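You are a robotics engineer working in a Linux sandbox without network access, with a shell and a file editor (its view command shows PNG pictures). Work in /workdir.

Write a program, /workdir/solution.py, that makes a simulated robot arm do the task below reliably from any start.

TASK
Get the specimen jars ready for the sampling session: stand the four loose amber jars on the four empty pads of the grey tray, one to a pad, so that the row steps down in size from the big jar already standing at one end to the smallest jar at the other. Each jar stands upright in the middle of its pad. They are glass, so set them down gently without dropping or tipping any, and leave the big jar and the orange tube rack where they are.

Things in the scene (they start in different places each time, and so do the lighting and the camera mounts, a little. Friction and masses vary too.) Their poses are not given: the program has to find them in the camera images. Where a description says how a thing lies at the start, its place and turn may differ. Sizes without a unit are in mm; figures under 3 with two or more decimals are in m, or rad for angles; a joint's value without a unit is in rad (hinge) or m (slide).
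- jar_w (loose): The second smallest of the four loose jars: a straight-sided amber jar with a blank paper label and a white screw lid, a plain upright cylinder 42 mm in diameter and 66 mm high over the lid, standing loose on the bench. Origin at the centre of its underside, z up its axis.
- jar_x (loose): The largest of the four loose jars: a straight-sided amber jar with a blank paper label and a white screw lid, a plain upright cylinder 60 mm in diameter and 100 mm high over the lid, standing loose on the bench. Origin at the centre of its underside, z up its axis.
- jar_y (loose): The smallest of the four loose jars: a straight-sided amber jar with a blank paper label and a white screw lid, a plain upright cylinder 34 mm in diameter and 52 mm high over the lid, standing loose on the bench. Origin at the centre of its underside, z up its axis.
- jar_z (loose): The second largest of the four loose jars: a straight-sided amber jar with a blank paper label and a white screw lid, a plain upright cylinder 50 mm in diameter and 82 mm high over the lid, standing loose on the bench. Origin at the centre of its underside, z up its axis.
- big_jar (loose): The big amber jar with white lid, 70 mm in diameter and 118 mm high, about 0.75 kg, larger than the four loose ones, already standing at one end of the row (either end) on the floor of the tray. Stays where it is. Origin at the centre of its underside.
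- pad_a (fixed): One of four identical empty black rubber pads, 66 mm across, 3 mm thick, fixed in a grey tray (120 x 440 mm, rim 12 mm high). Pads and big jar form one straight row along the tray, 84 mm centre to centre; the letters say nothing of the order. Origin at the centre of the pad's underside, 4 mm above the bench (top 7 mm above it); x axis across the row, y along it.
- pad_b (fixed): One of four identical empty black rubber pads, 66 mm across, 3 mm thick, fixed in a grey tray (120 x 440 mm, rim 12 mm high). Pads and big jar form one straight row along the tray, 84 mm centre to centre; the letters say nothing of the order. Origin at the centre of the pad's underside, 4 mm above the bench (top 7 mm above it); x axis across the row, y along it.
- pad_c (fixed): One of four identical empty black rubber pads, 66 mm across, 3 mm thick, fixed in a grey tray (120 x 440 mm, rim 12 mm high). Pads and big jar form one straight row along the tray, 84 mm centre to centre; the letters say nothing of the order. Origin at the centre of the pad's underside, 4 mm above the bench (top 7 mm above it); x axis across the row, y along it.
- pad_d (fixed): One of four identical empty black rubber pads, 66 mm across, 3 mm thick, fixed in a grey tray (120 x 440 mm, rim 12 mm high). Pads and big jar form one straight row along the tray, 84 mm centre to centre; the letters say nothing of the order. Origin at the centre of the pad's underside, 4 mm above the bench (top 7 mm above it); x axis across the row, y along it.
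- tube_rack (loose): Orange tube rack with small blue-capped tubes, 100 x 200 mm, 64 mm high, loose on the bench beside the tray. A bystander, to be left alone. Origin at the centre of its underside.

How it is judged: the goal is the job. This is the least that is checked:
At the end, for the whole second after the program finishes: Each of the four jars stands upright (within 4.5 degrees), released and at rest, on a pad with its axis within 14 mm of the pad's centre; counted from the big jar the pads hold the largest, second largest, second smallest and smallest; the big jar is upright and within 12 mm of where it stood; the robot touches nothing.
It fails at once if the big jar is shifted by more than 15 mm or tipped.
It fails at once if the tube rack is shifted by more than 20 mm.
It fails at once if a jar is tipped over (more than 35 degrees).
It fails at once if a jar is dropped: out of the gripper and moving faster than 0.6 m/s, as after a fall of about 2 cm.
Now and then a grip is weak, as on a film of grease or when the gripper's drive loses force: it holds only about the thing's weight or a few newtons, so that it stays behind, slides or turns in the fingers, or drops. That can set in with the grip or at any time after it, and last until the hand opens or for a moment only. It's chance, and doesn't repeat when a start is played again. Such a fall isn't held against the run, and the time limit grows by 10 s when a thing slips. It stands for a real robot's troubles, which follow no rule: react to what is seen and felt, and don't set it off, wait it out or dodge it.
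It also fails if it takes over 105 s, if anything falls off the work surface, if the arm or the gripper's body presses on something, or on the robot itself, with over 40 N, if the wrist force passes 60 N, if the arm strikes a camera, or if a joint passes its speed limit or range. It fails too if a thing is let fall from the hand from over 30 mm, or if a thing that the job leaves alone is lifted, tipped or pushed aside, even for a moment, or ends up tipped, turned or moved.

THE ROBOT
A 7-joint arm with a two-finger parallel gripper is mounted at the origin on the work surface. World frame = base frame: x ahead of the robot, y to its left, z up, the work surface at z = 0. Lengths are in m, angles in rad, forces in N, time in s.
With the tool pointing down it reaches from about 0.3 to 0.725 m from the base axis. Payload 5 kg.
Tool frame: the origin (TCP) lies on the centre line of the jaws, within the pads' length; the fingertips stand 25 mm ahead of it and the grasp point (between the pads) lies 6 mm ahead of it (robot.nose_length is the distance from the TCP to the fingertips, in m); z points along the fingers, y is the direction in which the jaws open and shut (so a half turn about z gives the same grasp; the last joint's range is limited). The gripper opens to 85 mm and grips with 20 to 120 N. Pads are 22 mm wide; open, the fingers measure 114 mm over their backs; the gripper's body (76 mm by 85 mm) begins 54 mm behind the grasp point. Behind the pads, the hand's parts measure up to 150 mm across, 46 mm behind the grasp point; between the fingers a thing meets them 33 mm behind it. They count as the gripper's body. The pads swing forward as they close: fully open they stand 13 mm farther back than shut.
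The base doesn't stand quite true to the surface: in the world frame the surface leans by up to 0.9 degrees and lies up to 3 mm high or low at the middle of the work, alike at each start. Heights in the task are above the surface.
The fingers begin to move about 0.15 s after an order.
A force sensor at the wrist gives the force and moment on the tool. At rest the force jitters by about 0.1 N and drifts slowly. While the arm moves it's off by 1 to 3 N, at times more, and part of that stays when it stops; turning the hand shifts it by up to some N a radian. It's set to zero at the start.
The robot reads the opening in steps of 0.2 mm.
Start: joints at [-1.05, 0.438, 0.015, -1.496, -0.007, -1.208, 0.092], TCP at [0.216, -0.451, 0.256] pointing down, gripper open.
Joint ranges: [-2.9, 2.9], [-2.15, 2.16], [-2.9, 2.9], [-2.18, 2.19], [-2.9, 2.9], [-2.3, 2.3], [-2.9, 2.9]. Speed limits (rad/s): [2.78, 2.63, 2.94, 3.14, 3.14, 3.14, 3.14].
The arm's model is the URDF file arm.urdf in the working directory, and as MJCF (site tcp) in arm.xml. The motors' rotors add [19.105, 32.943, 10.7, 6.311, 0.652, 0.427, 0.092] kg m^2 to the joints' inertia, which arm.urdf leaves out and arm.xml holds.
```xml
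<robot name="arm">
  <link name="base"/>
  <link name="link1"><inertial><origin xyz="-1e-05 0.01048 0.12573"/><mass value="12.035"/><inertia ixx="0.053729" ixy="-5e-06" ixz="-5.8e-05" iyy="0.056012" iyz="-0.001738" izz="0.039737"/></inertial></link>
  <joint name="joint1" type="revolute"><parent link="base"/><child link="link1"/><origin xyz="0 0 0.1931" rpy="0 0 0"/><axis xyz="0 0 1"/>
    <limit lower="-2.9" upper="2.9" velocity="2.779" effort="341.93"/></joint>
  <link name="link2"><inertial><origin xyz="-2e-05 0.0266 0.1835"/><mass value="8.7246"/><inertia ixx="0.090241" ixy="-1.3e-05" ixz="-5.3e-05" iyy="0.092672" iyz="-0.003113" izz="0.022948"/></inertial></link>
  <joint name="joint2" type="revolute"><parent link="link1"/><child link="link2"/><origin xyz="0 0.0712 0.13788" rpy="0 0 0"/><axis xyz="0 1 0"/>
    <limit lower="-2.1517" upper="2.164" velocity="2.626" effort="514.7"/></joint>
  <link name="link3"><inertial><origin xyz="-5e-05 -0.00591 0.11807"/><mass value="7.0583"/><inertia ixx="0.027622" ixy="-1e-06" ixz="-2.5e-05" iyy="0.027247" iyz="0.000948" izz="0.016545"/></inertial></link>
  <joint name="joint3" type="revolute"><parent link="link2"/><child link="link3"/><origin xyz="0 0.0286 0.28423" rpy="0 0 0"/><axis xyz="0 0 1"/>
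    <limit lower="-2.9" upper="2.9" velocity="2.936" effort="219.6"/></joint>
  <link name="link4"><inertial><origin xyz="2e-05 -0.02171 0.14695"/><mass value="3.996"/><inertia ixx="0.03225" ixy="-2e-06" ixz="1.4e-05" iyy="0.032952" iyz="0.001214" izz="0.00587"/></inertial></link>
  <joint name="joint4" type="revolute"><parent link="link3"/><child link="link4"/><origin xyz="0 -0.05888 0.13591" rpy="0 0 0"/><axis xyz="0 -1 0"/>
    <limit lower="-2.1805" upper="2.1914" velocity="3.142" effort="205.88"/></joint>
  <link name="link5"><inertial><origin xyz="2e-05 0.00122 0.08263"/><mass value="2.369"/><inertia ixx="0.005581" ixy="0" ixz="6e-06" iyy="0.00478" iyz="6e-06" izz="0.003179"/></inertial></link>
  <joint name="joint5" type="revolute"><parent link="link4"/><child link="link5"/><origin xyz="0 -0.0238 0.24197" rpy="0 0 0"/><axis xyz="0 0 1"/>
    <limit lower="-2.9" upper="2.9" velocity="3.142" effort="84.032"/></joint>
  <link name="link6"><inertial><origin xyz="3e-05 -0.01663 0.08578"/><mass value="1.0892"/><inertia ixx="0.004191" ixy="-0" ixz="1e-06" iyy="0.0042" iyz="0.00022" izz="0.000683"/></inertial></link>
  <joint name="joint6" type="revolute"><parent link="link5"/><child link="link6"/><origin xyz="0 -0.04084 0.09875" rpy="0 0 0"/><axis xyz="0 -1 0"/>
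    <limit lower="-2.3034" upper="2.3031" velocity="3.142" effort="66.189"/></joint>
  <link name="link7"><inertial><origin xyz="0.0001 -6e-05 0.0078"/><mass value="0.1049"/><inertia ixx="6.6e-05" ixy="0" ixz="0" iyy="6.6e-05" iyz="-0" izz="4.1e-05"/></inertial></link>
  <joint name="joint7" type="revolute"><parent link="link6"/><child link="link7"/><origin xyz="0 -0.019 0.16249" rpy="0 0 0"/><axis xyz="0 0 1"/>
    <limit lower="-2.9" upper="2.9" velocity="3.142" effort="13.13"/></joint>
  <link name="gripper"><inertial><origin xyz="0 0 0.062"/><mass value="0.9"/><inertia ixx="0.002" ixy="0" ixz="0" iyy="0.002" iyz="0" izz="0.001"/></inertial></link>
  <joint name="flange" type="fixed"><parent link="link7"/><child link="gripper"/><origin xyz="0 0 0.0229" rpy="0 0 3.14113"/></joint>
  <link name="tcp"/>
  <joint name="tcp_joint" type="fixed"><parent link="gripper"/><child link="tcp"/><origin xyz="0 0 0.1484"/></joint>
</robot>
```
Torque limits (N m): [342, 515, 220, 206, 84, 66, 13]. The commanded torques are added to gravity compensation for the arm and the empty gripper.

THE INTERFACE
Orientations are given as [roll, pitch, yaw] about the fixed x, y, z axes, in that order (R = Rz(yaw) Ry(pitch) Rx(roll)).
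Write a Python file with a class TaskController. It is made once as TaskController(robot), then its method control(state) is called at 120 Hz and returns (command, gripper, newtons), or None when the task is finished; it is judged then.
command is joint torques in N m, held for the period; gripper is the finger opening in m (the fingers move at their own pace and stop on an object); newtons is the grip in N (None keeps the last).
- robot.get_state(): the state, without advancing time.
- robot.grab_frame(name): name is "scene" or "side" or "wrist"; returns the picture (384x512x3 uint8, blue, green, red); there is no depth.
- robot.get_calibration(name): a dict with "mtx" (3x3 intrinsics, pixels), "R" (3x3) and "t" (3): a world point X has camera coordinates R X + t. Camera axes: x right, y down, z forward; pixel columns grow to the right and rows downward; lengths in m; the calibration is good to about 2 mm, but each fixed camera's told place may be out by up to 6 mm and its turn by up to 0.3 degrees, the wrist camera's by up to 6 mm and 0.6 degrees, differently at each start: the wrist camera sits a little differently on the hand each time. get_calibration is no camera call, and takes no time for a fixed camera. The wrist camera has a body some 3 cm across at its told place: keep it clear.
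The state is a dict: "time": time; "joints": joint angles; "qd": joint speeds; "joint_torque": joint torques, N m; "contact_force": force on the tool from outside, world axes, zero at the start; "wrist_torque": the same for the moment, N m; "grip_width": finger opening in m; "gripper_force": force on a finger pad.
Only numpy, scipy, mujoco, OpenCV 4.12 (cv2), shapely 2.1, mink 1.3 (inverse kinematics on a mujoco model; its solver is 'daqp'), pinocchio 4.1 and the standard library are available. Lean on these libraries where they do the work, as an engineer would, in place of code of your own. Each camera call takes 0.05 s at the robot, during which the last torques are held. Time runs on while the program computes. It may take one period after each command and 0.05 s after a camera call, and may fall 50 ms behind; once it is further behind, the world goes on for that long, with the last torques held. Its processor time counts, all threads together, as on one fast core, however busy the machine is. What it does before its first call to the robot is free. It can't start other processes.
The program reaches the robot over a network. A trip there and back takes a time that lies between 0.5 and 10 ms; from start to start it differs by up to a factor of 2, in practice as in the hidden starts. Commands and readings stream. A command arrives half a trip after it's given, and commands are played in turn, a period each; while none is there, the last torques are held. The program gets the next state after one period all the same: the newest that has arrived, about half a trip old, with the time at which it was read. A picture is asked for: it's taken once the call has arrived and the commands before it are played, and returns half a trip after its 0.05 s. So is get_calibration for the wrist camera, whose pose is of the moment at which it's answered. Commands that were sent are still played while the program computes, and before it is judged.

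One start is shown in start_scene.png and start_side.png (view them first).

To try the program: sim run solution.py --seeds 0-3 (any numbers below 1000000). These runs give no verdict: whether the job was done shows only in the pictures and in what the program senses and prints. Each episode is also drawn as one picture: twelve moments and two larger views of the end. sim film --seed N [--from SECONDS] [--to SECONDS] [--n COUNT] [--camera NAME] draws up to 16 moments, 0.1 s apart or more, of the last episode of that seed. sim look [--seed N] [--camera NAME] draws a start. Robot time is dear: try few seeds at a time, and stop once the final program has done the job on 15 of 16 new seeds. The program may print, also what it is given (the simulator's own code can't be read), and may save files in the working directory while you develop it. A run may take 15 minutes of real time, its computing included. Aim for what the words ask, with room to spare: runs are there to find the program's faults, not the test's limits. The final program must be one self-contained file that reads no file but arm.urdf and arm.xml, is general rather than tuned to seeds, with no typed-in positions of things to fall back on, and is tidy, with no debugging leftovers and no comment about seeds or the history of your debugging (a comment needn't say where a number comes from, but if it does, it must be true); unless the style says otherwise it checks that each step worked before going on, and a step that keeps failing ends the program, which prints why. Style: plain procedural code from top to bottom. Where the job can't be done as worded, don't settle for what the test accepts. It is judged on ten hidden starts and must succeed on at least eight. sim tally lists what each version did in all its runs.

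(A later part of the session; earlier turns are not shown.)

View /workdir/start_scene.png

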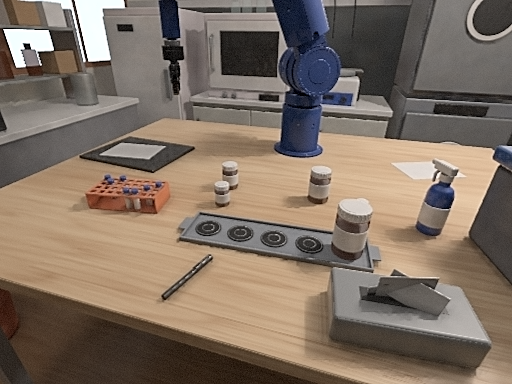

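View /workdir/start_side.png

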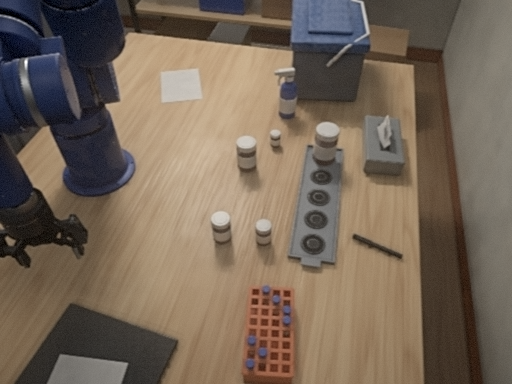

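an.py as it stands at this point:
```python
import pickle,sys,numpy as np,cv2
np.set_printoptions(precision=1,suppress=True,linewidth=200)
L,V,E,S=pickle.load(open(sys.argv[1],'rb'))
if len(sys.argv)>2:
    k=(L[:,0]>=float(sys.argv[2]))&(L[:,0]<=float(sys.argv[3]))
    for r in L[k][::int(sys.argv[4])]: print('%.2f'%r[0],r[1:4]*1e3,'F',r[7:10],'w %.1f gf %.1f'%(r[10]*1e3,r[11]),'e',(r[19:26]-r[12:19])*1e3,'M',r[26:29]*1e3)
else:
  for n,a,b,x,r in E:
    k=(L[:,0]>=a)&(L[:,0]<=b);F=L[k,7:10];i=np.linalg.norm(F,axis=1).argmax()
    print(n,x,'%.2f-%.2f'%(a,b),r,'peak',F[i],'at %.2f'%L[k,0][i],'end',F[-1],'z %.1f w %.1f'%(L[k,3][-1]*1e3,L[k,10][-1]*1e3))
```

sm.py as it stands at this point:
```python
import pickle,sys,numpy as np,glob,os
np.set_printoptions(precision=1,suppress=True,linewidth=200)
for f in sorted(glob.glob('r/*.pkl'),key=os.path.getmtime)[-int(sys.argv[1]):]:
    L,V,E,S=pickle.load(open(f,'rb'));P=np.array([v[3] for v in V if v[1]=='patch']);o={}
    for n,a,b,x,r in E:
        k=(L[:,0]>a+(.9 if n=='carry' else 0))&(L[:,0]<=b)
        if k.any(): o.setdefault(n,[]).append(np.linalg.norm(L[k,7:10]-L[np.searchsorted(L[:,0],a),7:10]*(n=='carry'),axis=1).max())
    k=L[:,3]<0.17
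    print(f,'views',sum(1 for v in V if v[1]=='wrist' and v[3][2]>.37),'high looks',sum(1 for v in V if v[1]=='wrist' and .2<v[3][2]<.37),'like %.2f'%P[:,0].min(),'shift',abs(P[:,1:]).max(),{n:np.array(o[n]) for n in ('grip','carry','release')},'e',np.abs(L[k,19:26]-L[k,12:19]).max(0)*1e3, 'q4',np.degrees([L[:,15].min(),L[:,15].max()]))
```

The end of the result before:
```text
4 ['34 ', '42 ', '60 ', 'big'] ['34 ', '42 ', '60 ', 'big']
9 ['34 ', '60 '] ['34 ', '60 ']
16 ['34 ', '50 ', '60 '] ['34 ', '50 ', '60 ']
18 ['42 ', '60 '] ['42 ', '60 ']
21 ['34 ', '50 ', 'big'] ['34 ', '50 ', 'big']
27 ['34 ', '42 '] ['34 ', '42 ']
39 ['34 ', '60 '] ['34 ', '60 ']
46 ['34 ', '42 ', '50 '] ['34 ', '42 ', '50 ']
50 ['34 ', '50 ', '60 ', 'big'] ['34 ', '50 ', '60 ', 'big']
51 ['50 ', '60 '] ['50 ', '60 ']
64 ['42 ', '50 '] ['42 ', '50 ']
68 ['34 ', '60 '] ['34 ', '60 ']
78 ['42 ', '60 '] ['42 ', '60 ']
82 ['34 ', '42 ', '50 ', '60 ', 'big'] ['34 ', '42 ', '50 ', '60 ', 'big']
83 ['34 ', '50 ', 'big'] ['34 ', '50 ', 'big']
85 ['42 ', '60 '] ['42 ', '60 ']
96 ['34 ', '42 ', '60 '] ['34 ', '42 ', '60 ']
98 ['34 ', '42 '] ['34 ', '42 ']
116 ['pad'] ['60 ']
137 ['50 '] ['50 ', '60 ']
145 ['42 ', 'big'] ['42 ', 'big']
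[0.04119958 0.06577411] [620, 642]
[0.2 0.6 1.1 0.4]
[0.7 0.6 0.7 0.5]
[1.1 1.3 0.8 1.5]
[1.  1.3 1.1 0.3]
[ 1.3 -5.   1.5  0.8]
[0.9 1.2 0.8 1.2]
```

```bash
cd /workdir; python3 an.py r/142573823.pkl | sed -n 8,14p; python3 an.py r/142573823.pkl 38.5 42 12 | cut -c1-70;  python3 an.py r/142535173.pkl | sed -n 4,6p; python3 an.py r/142535173.pkl 18.5 21 12 | cut -c1-70
```

```text
locate ['50 mm jar'] 28.93-30.71 None peak [ 1.1 -2.6 -0.4] at 29.40 end [ 0.1 -1.4  0. ] z 180.0 w 85.0
grip ['50 mm jar'] 30.71-34.52 None peak [ 0.2 -1.5 -1.6] at 33.96 end [-0.1 -1.3 -1.4] z 69.8 w 49.0
carry ['50 mm jar'] 34.52-38.45 None peak [-2.2 -1.9 -2. ] at 35.60 end [ 0.2 -1.4 -1.6] z 86.4 w 49.0
set_down ['50 mm jar'] 38.45-41.38 None peak [ 2.4 -1.5  3.9] at 41.13 end [ 2.4 -1.5  3.7] z 66.4 w 49.0
release ['50 mm jar'] 41.38-42.83 None peak [ 2.4 -1.5  3.7] at 41.38 end [ 0.  -1.2  0.1] z 180.0 w 78.1
locate ['50 mm jar'] 42.83-42.98 None peak [ 0.3 -1.5 -0.1] at 42.92 end [ 0.2 -1.1 -0.2] z 180.0 w 78.1
locate ['42 mm jar'] 42.98-44.56 None peak [ 0.9 -2.8  0.1] at 43.31 end [ 0.3 -1.4  0.1] z 180.0 w 78.1
38.50 [635.6  26.1  86.4] F [ 0.1 -1.5 -1.6] w 49.0 gf 26.1 e [-0.2  0
38.60 [635.6  26.1  86.4] F [ 0.3 -1.5 -1.3] w 49.0 gf 26.1 e [-0.2  0
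38.70 [635.6  26.1  85.8] F [ 0.4 -1.6 -1.5] w 49.0 gf 26.1 e [-0.2  0
38.80 [635.6  26.1  84.6] F [-0.  -1.5 -1.1] w 49.0 gf 26.1 e [-0.2 -0
38.90 [635.6  26.1  83.4] F [ 0.3 -1.3 -1.5] w 49.0 gf 26.1 e [-0.2 -0
39.00 [635.6  26.1  82.2] F [ 0.1 -1.4 -1.6] w 49.0 gf 26.1 e [-0.2 -0
39.10 [635.6  26.1  81. ] F [ 0.4 -1.6 -1.6] w 49.0 gf 26.1 e [-0.2 -0
39.20 [635.6  26.1  79.8] F [ 0.3 -1.4 -1.3] w 49.0 gf 26.1 e [-0.2 -0
39.30 [635.6  26.1  78.6] F [ 0.2 -1.2 -1.4] w 49.0 gf 26.1 e [-0.2 -0
39.40 [635.6  26.1  77.4] F [ 0.1 -1.2 -1.4] w 49.0 gf 26.1 e [-0.2 -0
39.50 [635.6  26.1  76.3] F [ 0.2 -1.2 -1.5] w 49.0 gf 26.1 e [-0.2 -0
39.60 [635.6  26.1  75.4] F [ 0.2 -1.3 -1.2] w 49.0 gf 26.1 e [-0.2  0
39.70 [635.6  26.1  74.8] F [ 0.  -1.4 -1.3] w 49.0 gf 26.1 e [-0.2  0
39.80 [635.6  26.1  74.2] F [-0.1 -1.1 -1.5] w 49.0 gf 26.1 e [-0.2  0
39.90 [635.6  26.1  73.7] F [ 0.1 -1.3 -1.2] w 49.0 gf 26.1 e [-0.2  0
40.00 [635.6  26.1  73.2] F [ 0.6 -1.6  2.5] w 49.0 gf 26.7 e [-0.2  0
40.10 [635.6  26.1  72.7] F [ 0.9 -1.6  2.3] w 49.0 gf 27.3 e [-0.1  0
40.20 [635.6  26.1  72.2] F [ 1.1 -1.3  2.7] w 49.0 gf 28.0 e [-0.1  0
40.30 [635.6  26.1  71.7] F [ 1.  -1.4  2.7] w 49.0 gf 28.5 e [-0.2  0
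40.40 [635.6  26.1  71.2] F [ 1.3 -1.6  3.1] w 49.0 gf 29.1 e [-0.2  0
40.50 [635.6  26.1  70.7] F [ 1.7 -1.4  3.2] w 49.0 gf 29.7 e [-0.1  0
40.60 [635.6  26.1  70.2] F [ 1.7 -1.3  3. ] w 49.0 gf 30.3 e [-0.2  0
40.70 [635.6  26.1  69.7] F [ 1.7 -0.9  3.2] w 49.0 gf 30.8 e [-0.2  0
40.80 [635.6  26.1  69.2] F [ 1.8 -0.9  3.1] w 49.0 gf 31.4 e [-0.2  0
40.90 [635.6  26.1  68.7] F [ 1.6 -0.8  3.4] w 49.0 gf 31.9 e [-0.2 -0
41.00 [635.6  26.1  68.2] F [ 1.9 -1.1  3.3] w 49.0 gf 32.4 e [-0.2  0
41.10 [635.6  26.1  67.7] F [ 2.  -1.4  3.5] w 49.0 gf 33.0 e [-0.2 -0
41.20 [635.6  26.1  67.2] F [ 2.2 -1.7  3.5] w 49.0 gf 33.7 e [-0.1  0
41.30 [635.6  26.1  66.7] F [ 2.4 -1.4  3.4] w 49.0 gf 34.2 e [-0.2 -0
41.40 [635.6  26.1  66.4] F [ 2.6 -1.1  2.6] w 49.0 gf 34.7 e [-0.2 -0
41.50 [635.6  26.1  66.4] F [ 1.7 -1.2  1.8] w 49.0 gf 34.6 e [-0.2 -0
41.60 [635.6  26.1  66.4] F [ 0.2 -1.4  0.1] w 57.3 gf 0.0 e [-0.2 -0.
41.70 [635.6  26.1  66.4] F [-0.  -1.3  0.2] w 71.6 gf 0.0 e [-0.1 -0.
41.80 [635.6  26.1  66.4] F [ 0.4 -1.4  0.3] w 78.1 gf 0.0 e [ 0.1 -0.
41.90 [635.6  26.1  67.5] F [ 0.5 -1.1 -0.2] w 78.1 gf 0.0 e [ 0.2 -0.
42.00 [635.6  26.1  73.2] F [ 0.2 -1.7 -0.5] w 78.1 gf 0.0 e [ 0.2 -0.
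carry ['60 mm jar'] 16.33-18.82 None peak [-4.2 -1.3 -2.4] at 17.43 end [-1.2 -0.1 -2.3] z 104.7 w 58.9
set_down ['60 mm jar'] 18.82-20.56 None peak [-0.1 -0.5  4. ] at 20.56 end [-0.1 -0.5  4. ] z 90.7 w 58.9
release ['60 mm jar'] 20.56-21.91 None peak [-0.1 -0.5  4. ] at 20.56 end [-0.9 -0.2 -0.3] z 180.0 w 85.0
18.50 [612.8  -0.7 104.8] F [-0.6 -0.5 -2.2] w 58.9 gf 27.4 e [-0.2  0
18.66 [618.8  -4.6 104.7] F [-0.8 -0.5 -2.6] w 58.9 gf 27.4 e [-0.5  0
18.82 [619.3  -4.9 104.7] F [-1.  -0.2 -2.1] w 58.9 gf 27.4 e [-0.6  0
18.92 [619.3  -4.9 104.7] F [-1.2 -0.2 -2.3] w 58.9 gf 27.4 e [-0.6  0
19.02 [619.3  -4.9 104.6] F [-1.2 -0.2 -2.5] w 58.9 gf 27.4 e [-0.5  0
19.12 [619.3  -4.9 103.6] F [-1.  -0.4 -2.8] w 58.9 gf 27.4 e [-0.5 -0
19.22 [619.3  -4.9 102.4] F [-0.2 -0.6 -2.3] w 58.9 gf 27.4 e [-0.5 -0
19.32 [619.3  -4.9 101.2] F [-1.2 -0.5 -2.5] w 58.9 gf 27.4 e [-0.5 -0
19.42 [619.3  -4.9 100. ] F [-1.2 -0.4 -2.4] w 58.9 gf 27.4 e [-0.5 -0
19.52 [619.3  -4.9  98.8] F [-1.2 -0.2 -2.7] w 58.9 gf 27.4 e [-0.5 -0
19.62 [619.3  -4.9  97.6] F [-1.3 -0.4 -2.4] w 58.9 gf 27.4 e [-0.5 -0
19.72 [619.3  -4.9  96.4] F [-1.1 -0.5 -2.4] w 58.9 gf 27.4 e [-0.5 -0
19.82 [619.3  -4.9  95.2] F [-1.1 -0.2 -2.4] w 58.9 gf 27.4 e [-0.5 -0
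19.92 [619.3  -4.9  94.3] F [-1.2 -0.1 -2.3] w 58.9 gf 27.4 e [-0.1  0
20.02 [619.3  -4.9  93.5] F [-1.2 -0.3 -2.3] w 58.9 gf 27.4 e [-0.   0
20.12 [619.3  -4.9  92.9] F [-1.2 -0.1 -2.1] w 58.9 gf 27.4 e [ 0.   0
20.22 [619.3  -4.9  92.4] F [-1.  -0.  -2.3] w 58.9 gf 27.4 e [ 0.   0
20.32 [619.3  -4.9  91.9] F [-1.2  0.  -2.3] w 58.9 gf 27.4 e [ 0.   0
20.42 [619.3  -4.9  91.4] F [-1.  -0.7  0.7] w 58.9 gf 27.7 e [ 0.   0
20.52 [619.3  -4.9  90.9] F [-0.  -0.7  3.7] w 58.9 gf 28.3 e [ 0.   0
20.62 [619.3  -4.9  90.7] F [-0.3 -0.5  1.9] w 58.9 gf 28.5 e [ 0.   0
20.72 [619.3  -4.9  90.7] F [-0.4 -0.4  1.3] w 58.9 gf 28.5 e [-0.   0
20.82 [619.3  -4.9  90.7] F [-1.2 -0.1  0.4] w 71.6 gf 0.0 e [ 0.   0.
20.92 [619.3  -4.9  90.7] F [-1.1  0.   0.4] w 84.3 gf 0.0 e [ 0.   0.
```

```bash
cd /workdir; cat > inj.py <<'E'
_gf=grip_fault;_done=set()
def grip_fault(arm,name):
    sc=pickle.loads(_S[0]) if not hasattr(arm,'sc') else arm.sc;arm.sc=sc
    d=tray_distance(sc,arm.pose[:2]);moving=np.abs(arm.speed).max()>0.15
    if name not in _done and moving and ((name[:2]=='60' and d<0.012) or (name[:2]=='34' and d<0.002) or (name[:2]=='50' and d<0.08)):
        _done.add(name);return 'FAKE alarm'
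    return _gf(arm,name)
E
cat solution.py hooks.py inj.py > dbg.py; sim run dbg.py --seeds 9; python3 sm.py 1;  python3 an.py $(ls -t r/*.pkl | head -1)
```

```text
seed 9: ran (92.02 s, 1.22 s of it while the program computed)
  peaks (forces smoothed over 0.04 s; joint_speed as a share of its limit): {'wrist_N': 9.02, 'joint_speed': 0.45}
  printed:
    Trouble with the 60 mm jar: FAKE alarm.
    The 60 mm jar stands 1.8 mm from the centre of its pad.
    Trouble with the 50 mm jar: FAKE alarm.
    The 50 mm jar stands 0.9 mm from the centre of its pad.
    The 42 mm jar stands 0.4 mm from the centre of its pad.
    Trouble with the 34 mm jar: FAKE alarm.
    The 34 mm jar stands 1.3 mm from the centre of its pad.
    All four jars stand on their pads.
    log r/144822626.pkl
seed 9 drawn, picture: /workdir/pics/film_16_9.png
1 run
r/144822626.pkl views 7 high looks 0 like 0.85 shift 1.0 {'grip': array([3.1, 3. , 2.5, 2.7, 2.4, 2.7, 3.7]), 'carry': array([4. , 3.8, 3.8, 3.2, 4.1, 3.6, 4.7]), 'release': array([6. , 6.9, 9.5, 7.5, 7. , 5.7, 5.6])} e [1.9 1.7 0.7 2.1 3.9 6.3 9.3] q4 [-110.   -45.5]
survey [] 0.00-11.31 None peak [-1.5  2.2 -0.1] at 10.22 end [-1.4  0.4 -0.1] z 380.0 w 85.0
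locate ['60 mm jar'] 11.31-13.44 None peak [-2.2  1.2 -0.6] at 12.48 end [-1.1  0.2 -0.2] z 180.0 w 85.0
grip ['60 mm jar'] 13.44-17.14 None peak [-1.5  0.7 -2.6] at 16.68 end [-1.3  0.5 -2.2] z 89.4 w 58.9
carry ['60 mm jar'] 17.14-21.83 FAKE alarm peak [ 1.1  3.7 -1.9] at 18.35 end [-1.1  0.5 -2.6] z 105.6 w 58.9
set_down ['60 mm jar'] 23.27-25.48 None peak [-3.  -0.5  6. ] at 25.41 end [-2.4 -0.5  5.2] z 86.0 w 58.9
release ['60 mm jar'] 25.48-26.82 None peak [-2.7 -0.3  5.3] at 25.58 end [-1.3  0.4 -0.4] z 180.0 w 85.0
locate ['60 mm jar'] 26.82-26.98 None peak [-1.5  0.5 -0.3] at 26.93 end [-1.4  0.7 -0.3] z 180.0 w 85.0
grip ['60 mm jar'] 26.98-30.75 None peak [-1.   0.6 -2.8] at 30.49 end [-0.8  0.6 -2.5] z 86.2 w 58.9
carry ['60 mm jar'] 30.75-33.02 None peak [-4.6  0.  -2.7] at 31.83 end [-1.1  0.4 -2.4] z 104.8 w 58.9
set_down ['60 mm jar'] 33.02-35.00 None peak [ 0.  -0.8  8. ] at 34.93 end [-0.5 -0.4  6.8] z 90.5 w 58.9
release ['60 mm jar'] 35.00-36.35 None peak [-0.5 -0.3  6.9] at 35.06 end [-1.3  0.6 -0.2] z 180.0 w 85.0
locate ['60 mm jar'] 36.35-36.50 None peak [-1.4  0.6  0.2] at 36.37 end [-1.3  0.7 -0.2] z 180.0 w 85.0
locate ['50 mm jar'] 36.50-37.92 None peak [-2.2  0.4 -0.9] at 37.56 end [-1.   0.4 -0.2] z 180.0 w 85.0
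grip ['50 mm jar'] 37.92-41.82 None peak [-1.5  0.4 -1.9] at 41.35 end [-1.2  0.5 -1.5] z 69.4 w 49.0
carry ['50 mm jar'] 41.82-43.42 FAKE alarm peak [-4.8 -0.3 -2.4] at 42.90 end [-1.2  0.5 -1.8] z 88.4 w 49.0
set_down ['50 mm jar'] 43.42-45.80 None peak [-2.1 -1.  10.5] at 45.73 end [-2.3 -1.1  8.8] z 67.7 w 49.0
release ['50 mm jar'] 45.80-47.24 None peak [-2.7 -1.2  9. ] at 45.91 end [-1.2  0.4 -0.3] z 180.0 w 78.1
locate ['50 mm jar'] 47.24-47.39 None peak [-1.3  0.6 -0.1] at 47.29 end [-1.3  0.4 -0. ] z 180.0 w 78.1
grip ['50 mm jar'] 47.39-51.27 None peak [-1.8  0.5 -1.9] at 50.86 end [-1.4  0.4 -1.6] z 68.8 w 49.0
carry ['50 mm jar'] 51.27-53.81 None peak [-4.6  0.  -1.9] at 52.37 end [-1.1  0.9 -1.7] z 87.0 w 49.0
set_down ['50 mm jar'] 53.81-55.62 None peak [-2.  -0.8  7.4] at 55.55 end [-2.1 -1.1  6.5] z 73.0 w 49.0
release ['50 mm jar'] 55.62-57.03 None peak [-2.4 -0.9  7. ] at 55.62 end [-0.8  0.5 -0.3] z 180.0 w 78.1
locate ['50 mm jar'] 57.03-57.18 None peak [-1.4  0.4  0. ] at 57.10 end [-1.1  0.4 -0.1] z 180.0 w 78.1
locate ['42 mm jar'] 57.18-58.62 None peak [-2.7  0.5 -0.1] at 58.05 end [-1.3  0.5 -0.3] z 180.0 w 78.1
grip ['42 mm jar'] 58.62-62.63 None peak [-1.7  0.5 -1.7] at 62.38 end [-1.2  0.6 -1.6] z 53.0 w 41.1
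carry ['42 mm jar'] 62.63-65.30 None peak [-5.2  0.7 -0.9] at 63.71 end [-1.2  0.7 -1.4] z 71.1 w 41.1
set_down ['42 mm jar'] 65.30-67.08 None peak [-2.4  0.8  7.1] at 67.02 end [-2.3  0.5  6.4] z 57.2 w 41.1
release ['42 mm jar'] 67.08-68.58 None peak [-2.5  0.5  6.5] at 67.13 end [-1.   0.4 -0.5] z 180.0 w 70.0
locate ['42 mm jar'] 68.58-68.73 None peak [-1.5  0.3 -0.5] at 68.64 end [-1.   0.4 -0.4] z 180.0 w 70.0
locate ['34 mm jar'] 68.73-70.34 None peak [-3.4  0.6 -1.5] at 69.80 end [-1.   0.3 -0.3] z 180.0 w 70.0
grip ['34 mm jar'] 70.34-74.41 None peak [-2.6  0.7  0.1] at 72.12 end [-1.4  0.6 -1. ] z 40.7 w 33.0
carry ['34 mm jar'] 74.41-77.37 FAKE alarm peak [-5.   1.1 -0.9] at 75.49 end [-1.   0.3 -1.1] z 57.9 w 33.0
set_down ['34 mm jar'] 78.17-79.19 None peak [-0.9  0.3  7.8] at 79.12 end [-2.4  0.   4.9] z 48.9 w 33.0
release ['34 mm jar'] 79.19-80.73 None peak [-2.5 -0.1  5.1] at 79.20 end [-1.3  0.4 -0.1] z 180.0 w 61.9
locate ['34 mm jar'] 80.73-80.88 None peak [-1.5  0.6 -0.5] at 80.74 end [-1.4  0.6 -0.5] z 180.0 w 61.9
grip ['34 mm jar'] 80.88-84.97 None peak [-3.6  1.   0.1] at 84.69 end [-1.1  0.4 -0.7] z 44.8 w 33.7
carry ['34 mm jar'] 84.97-86.69 None peak [-5.6  1.5 -1.4] at 86.05 end [-1.5  0.6 -0.9] z 57.2 w 33.7
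set_down ['34 mm jar'] 86.69-88.67 None peak [-2.   0.6  5.3] at 88.61 end [-2.3  0.6  4.8] z 42.4 w 33.7
release ['34 mm jar'] 88.67-90.24 None peak [-2.2  0.6  5.1] at 88.72 end [-1.3  0.5 -0.4] z 180.0 w 61.9
locate ['34 mm jar'] 90.24-90.39 None peak [-1.3  0.8 -0.2] at 90.25 end [-1.5  0.3 -0.1] z 180.0 w 61.9
```

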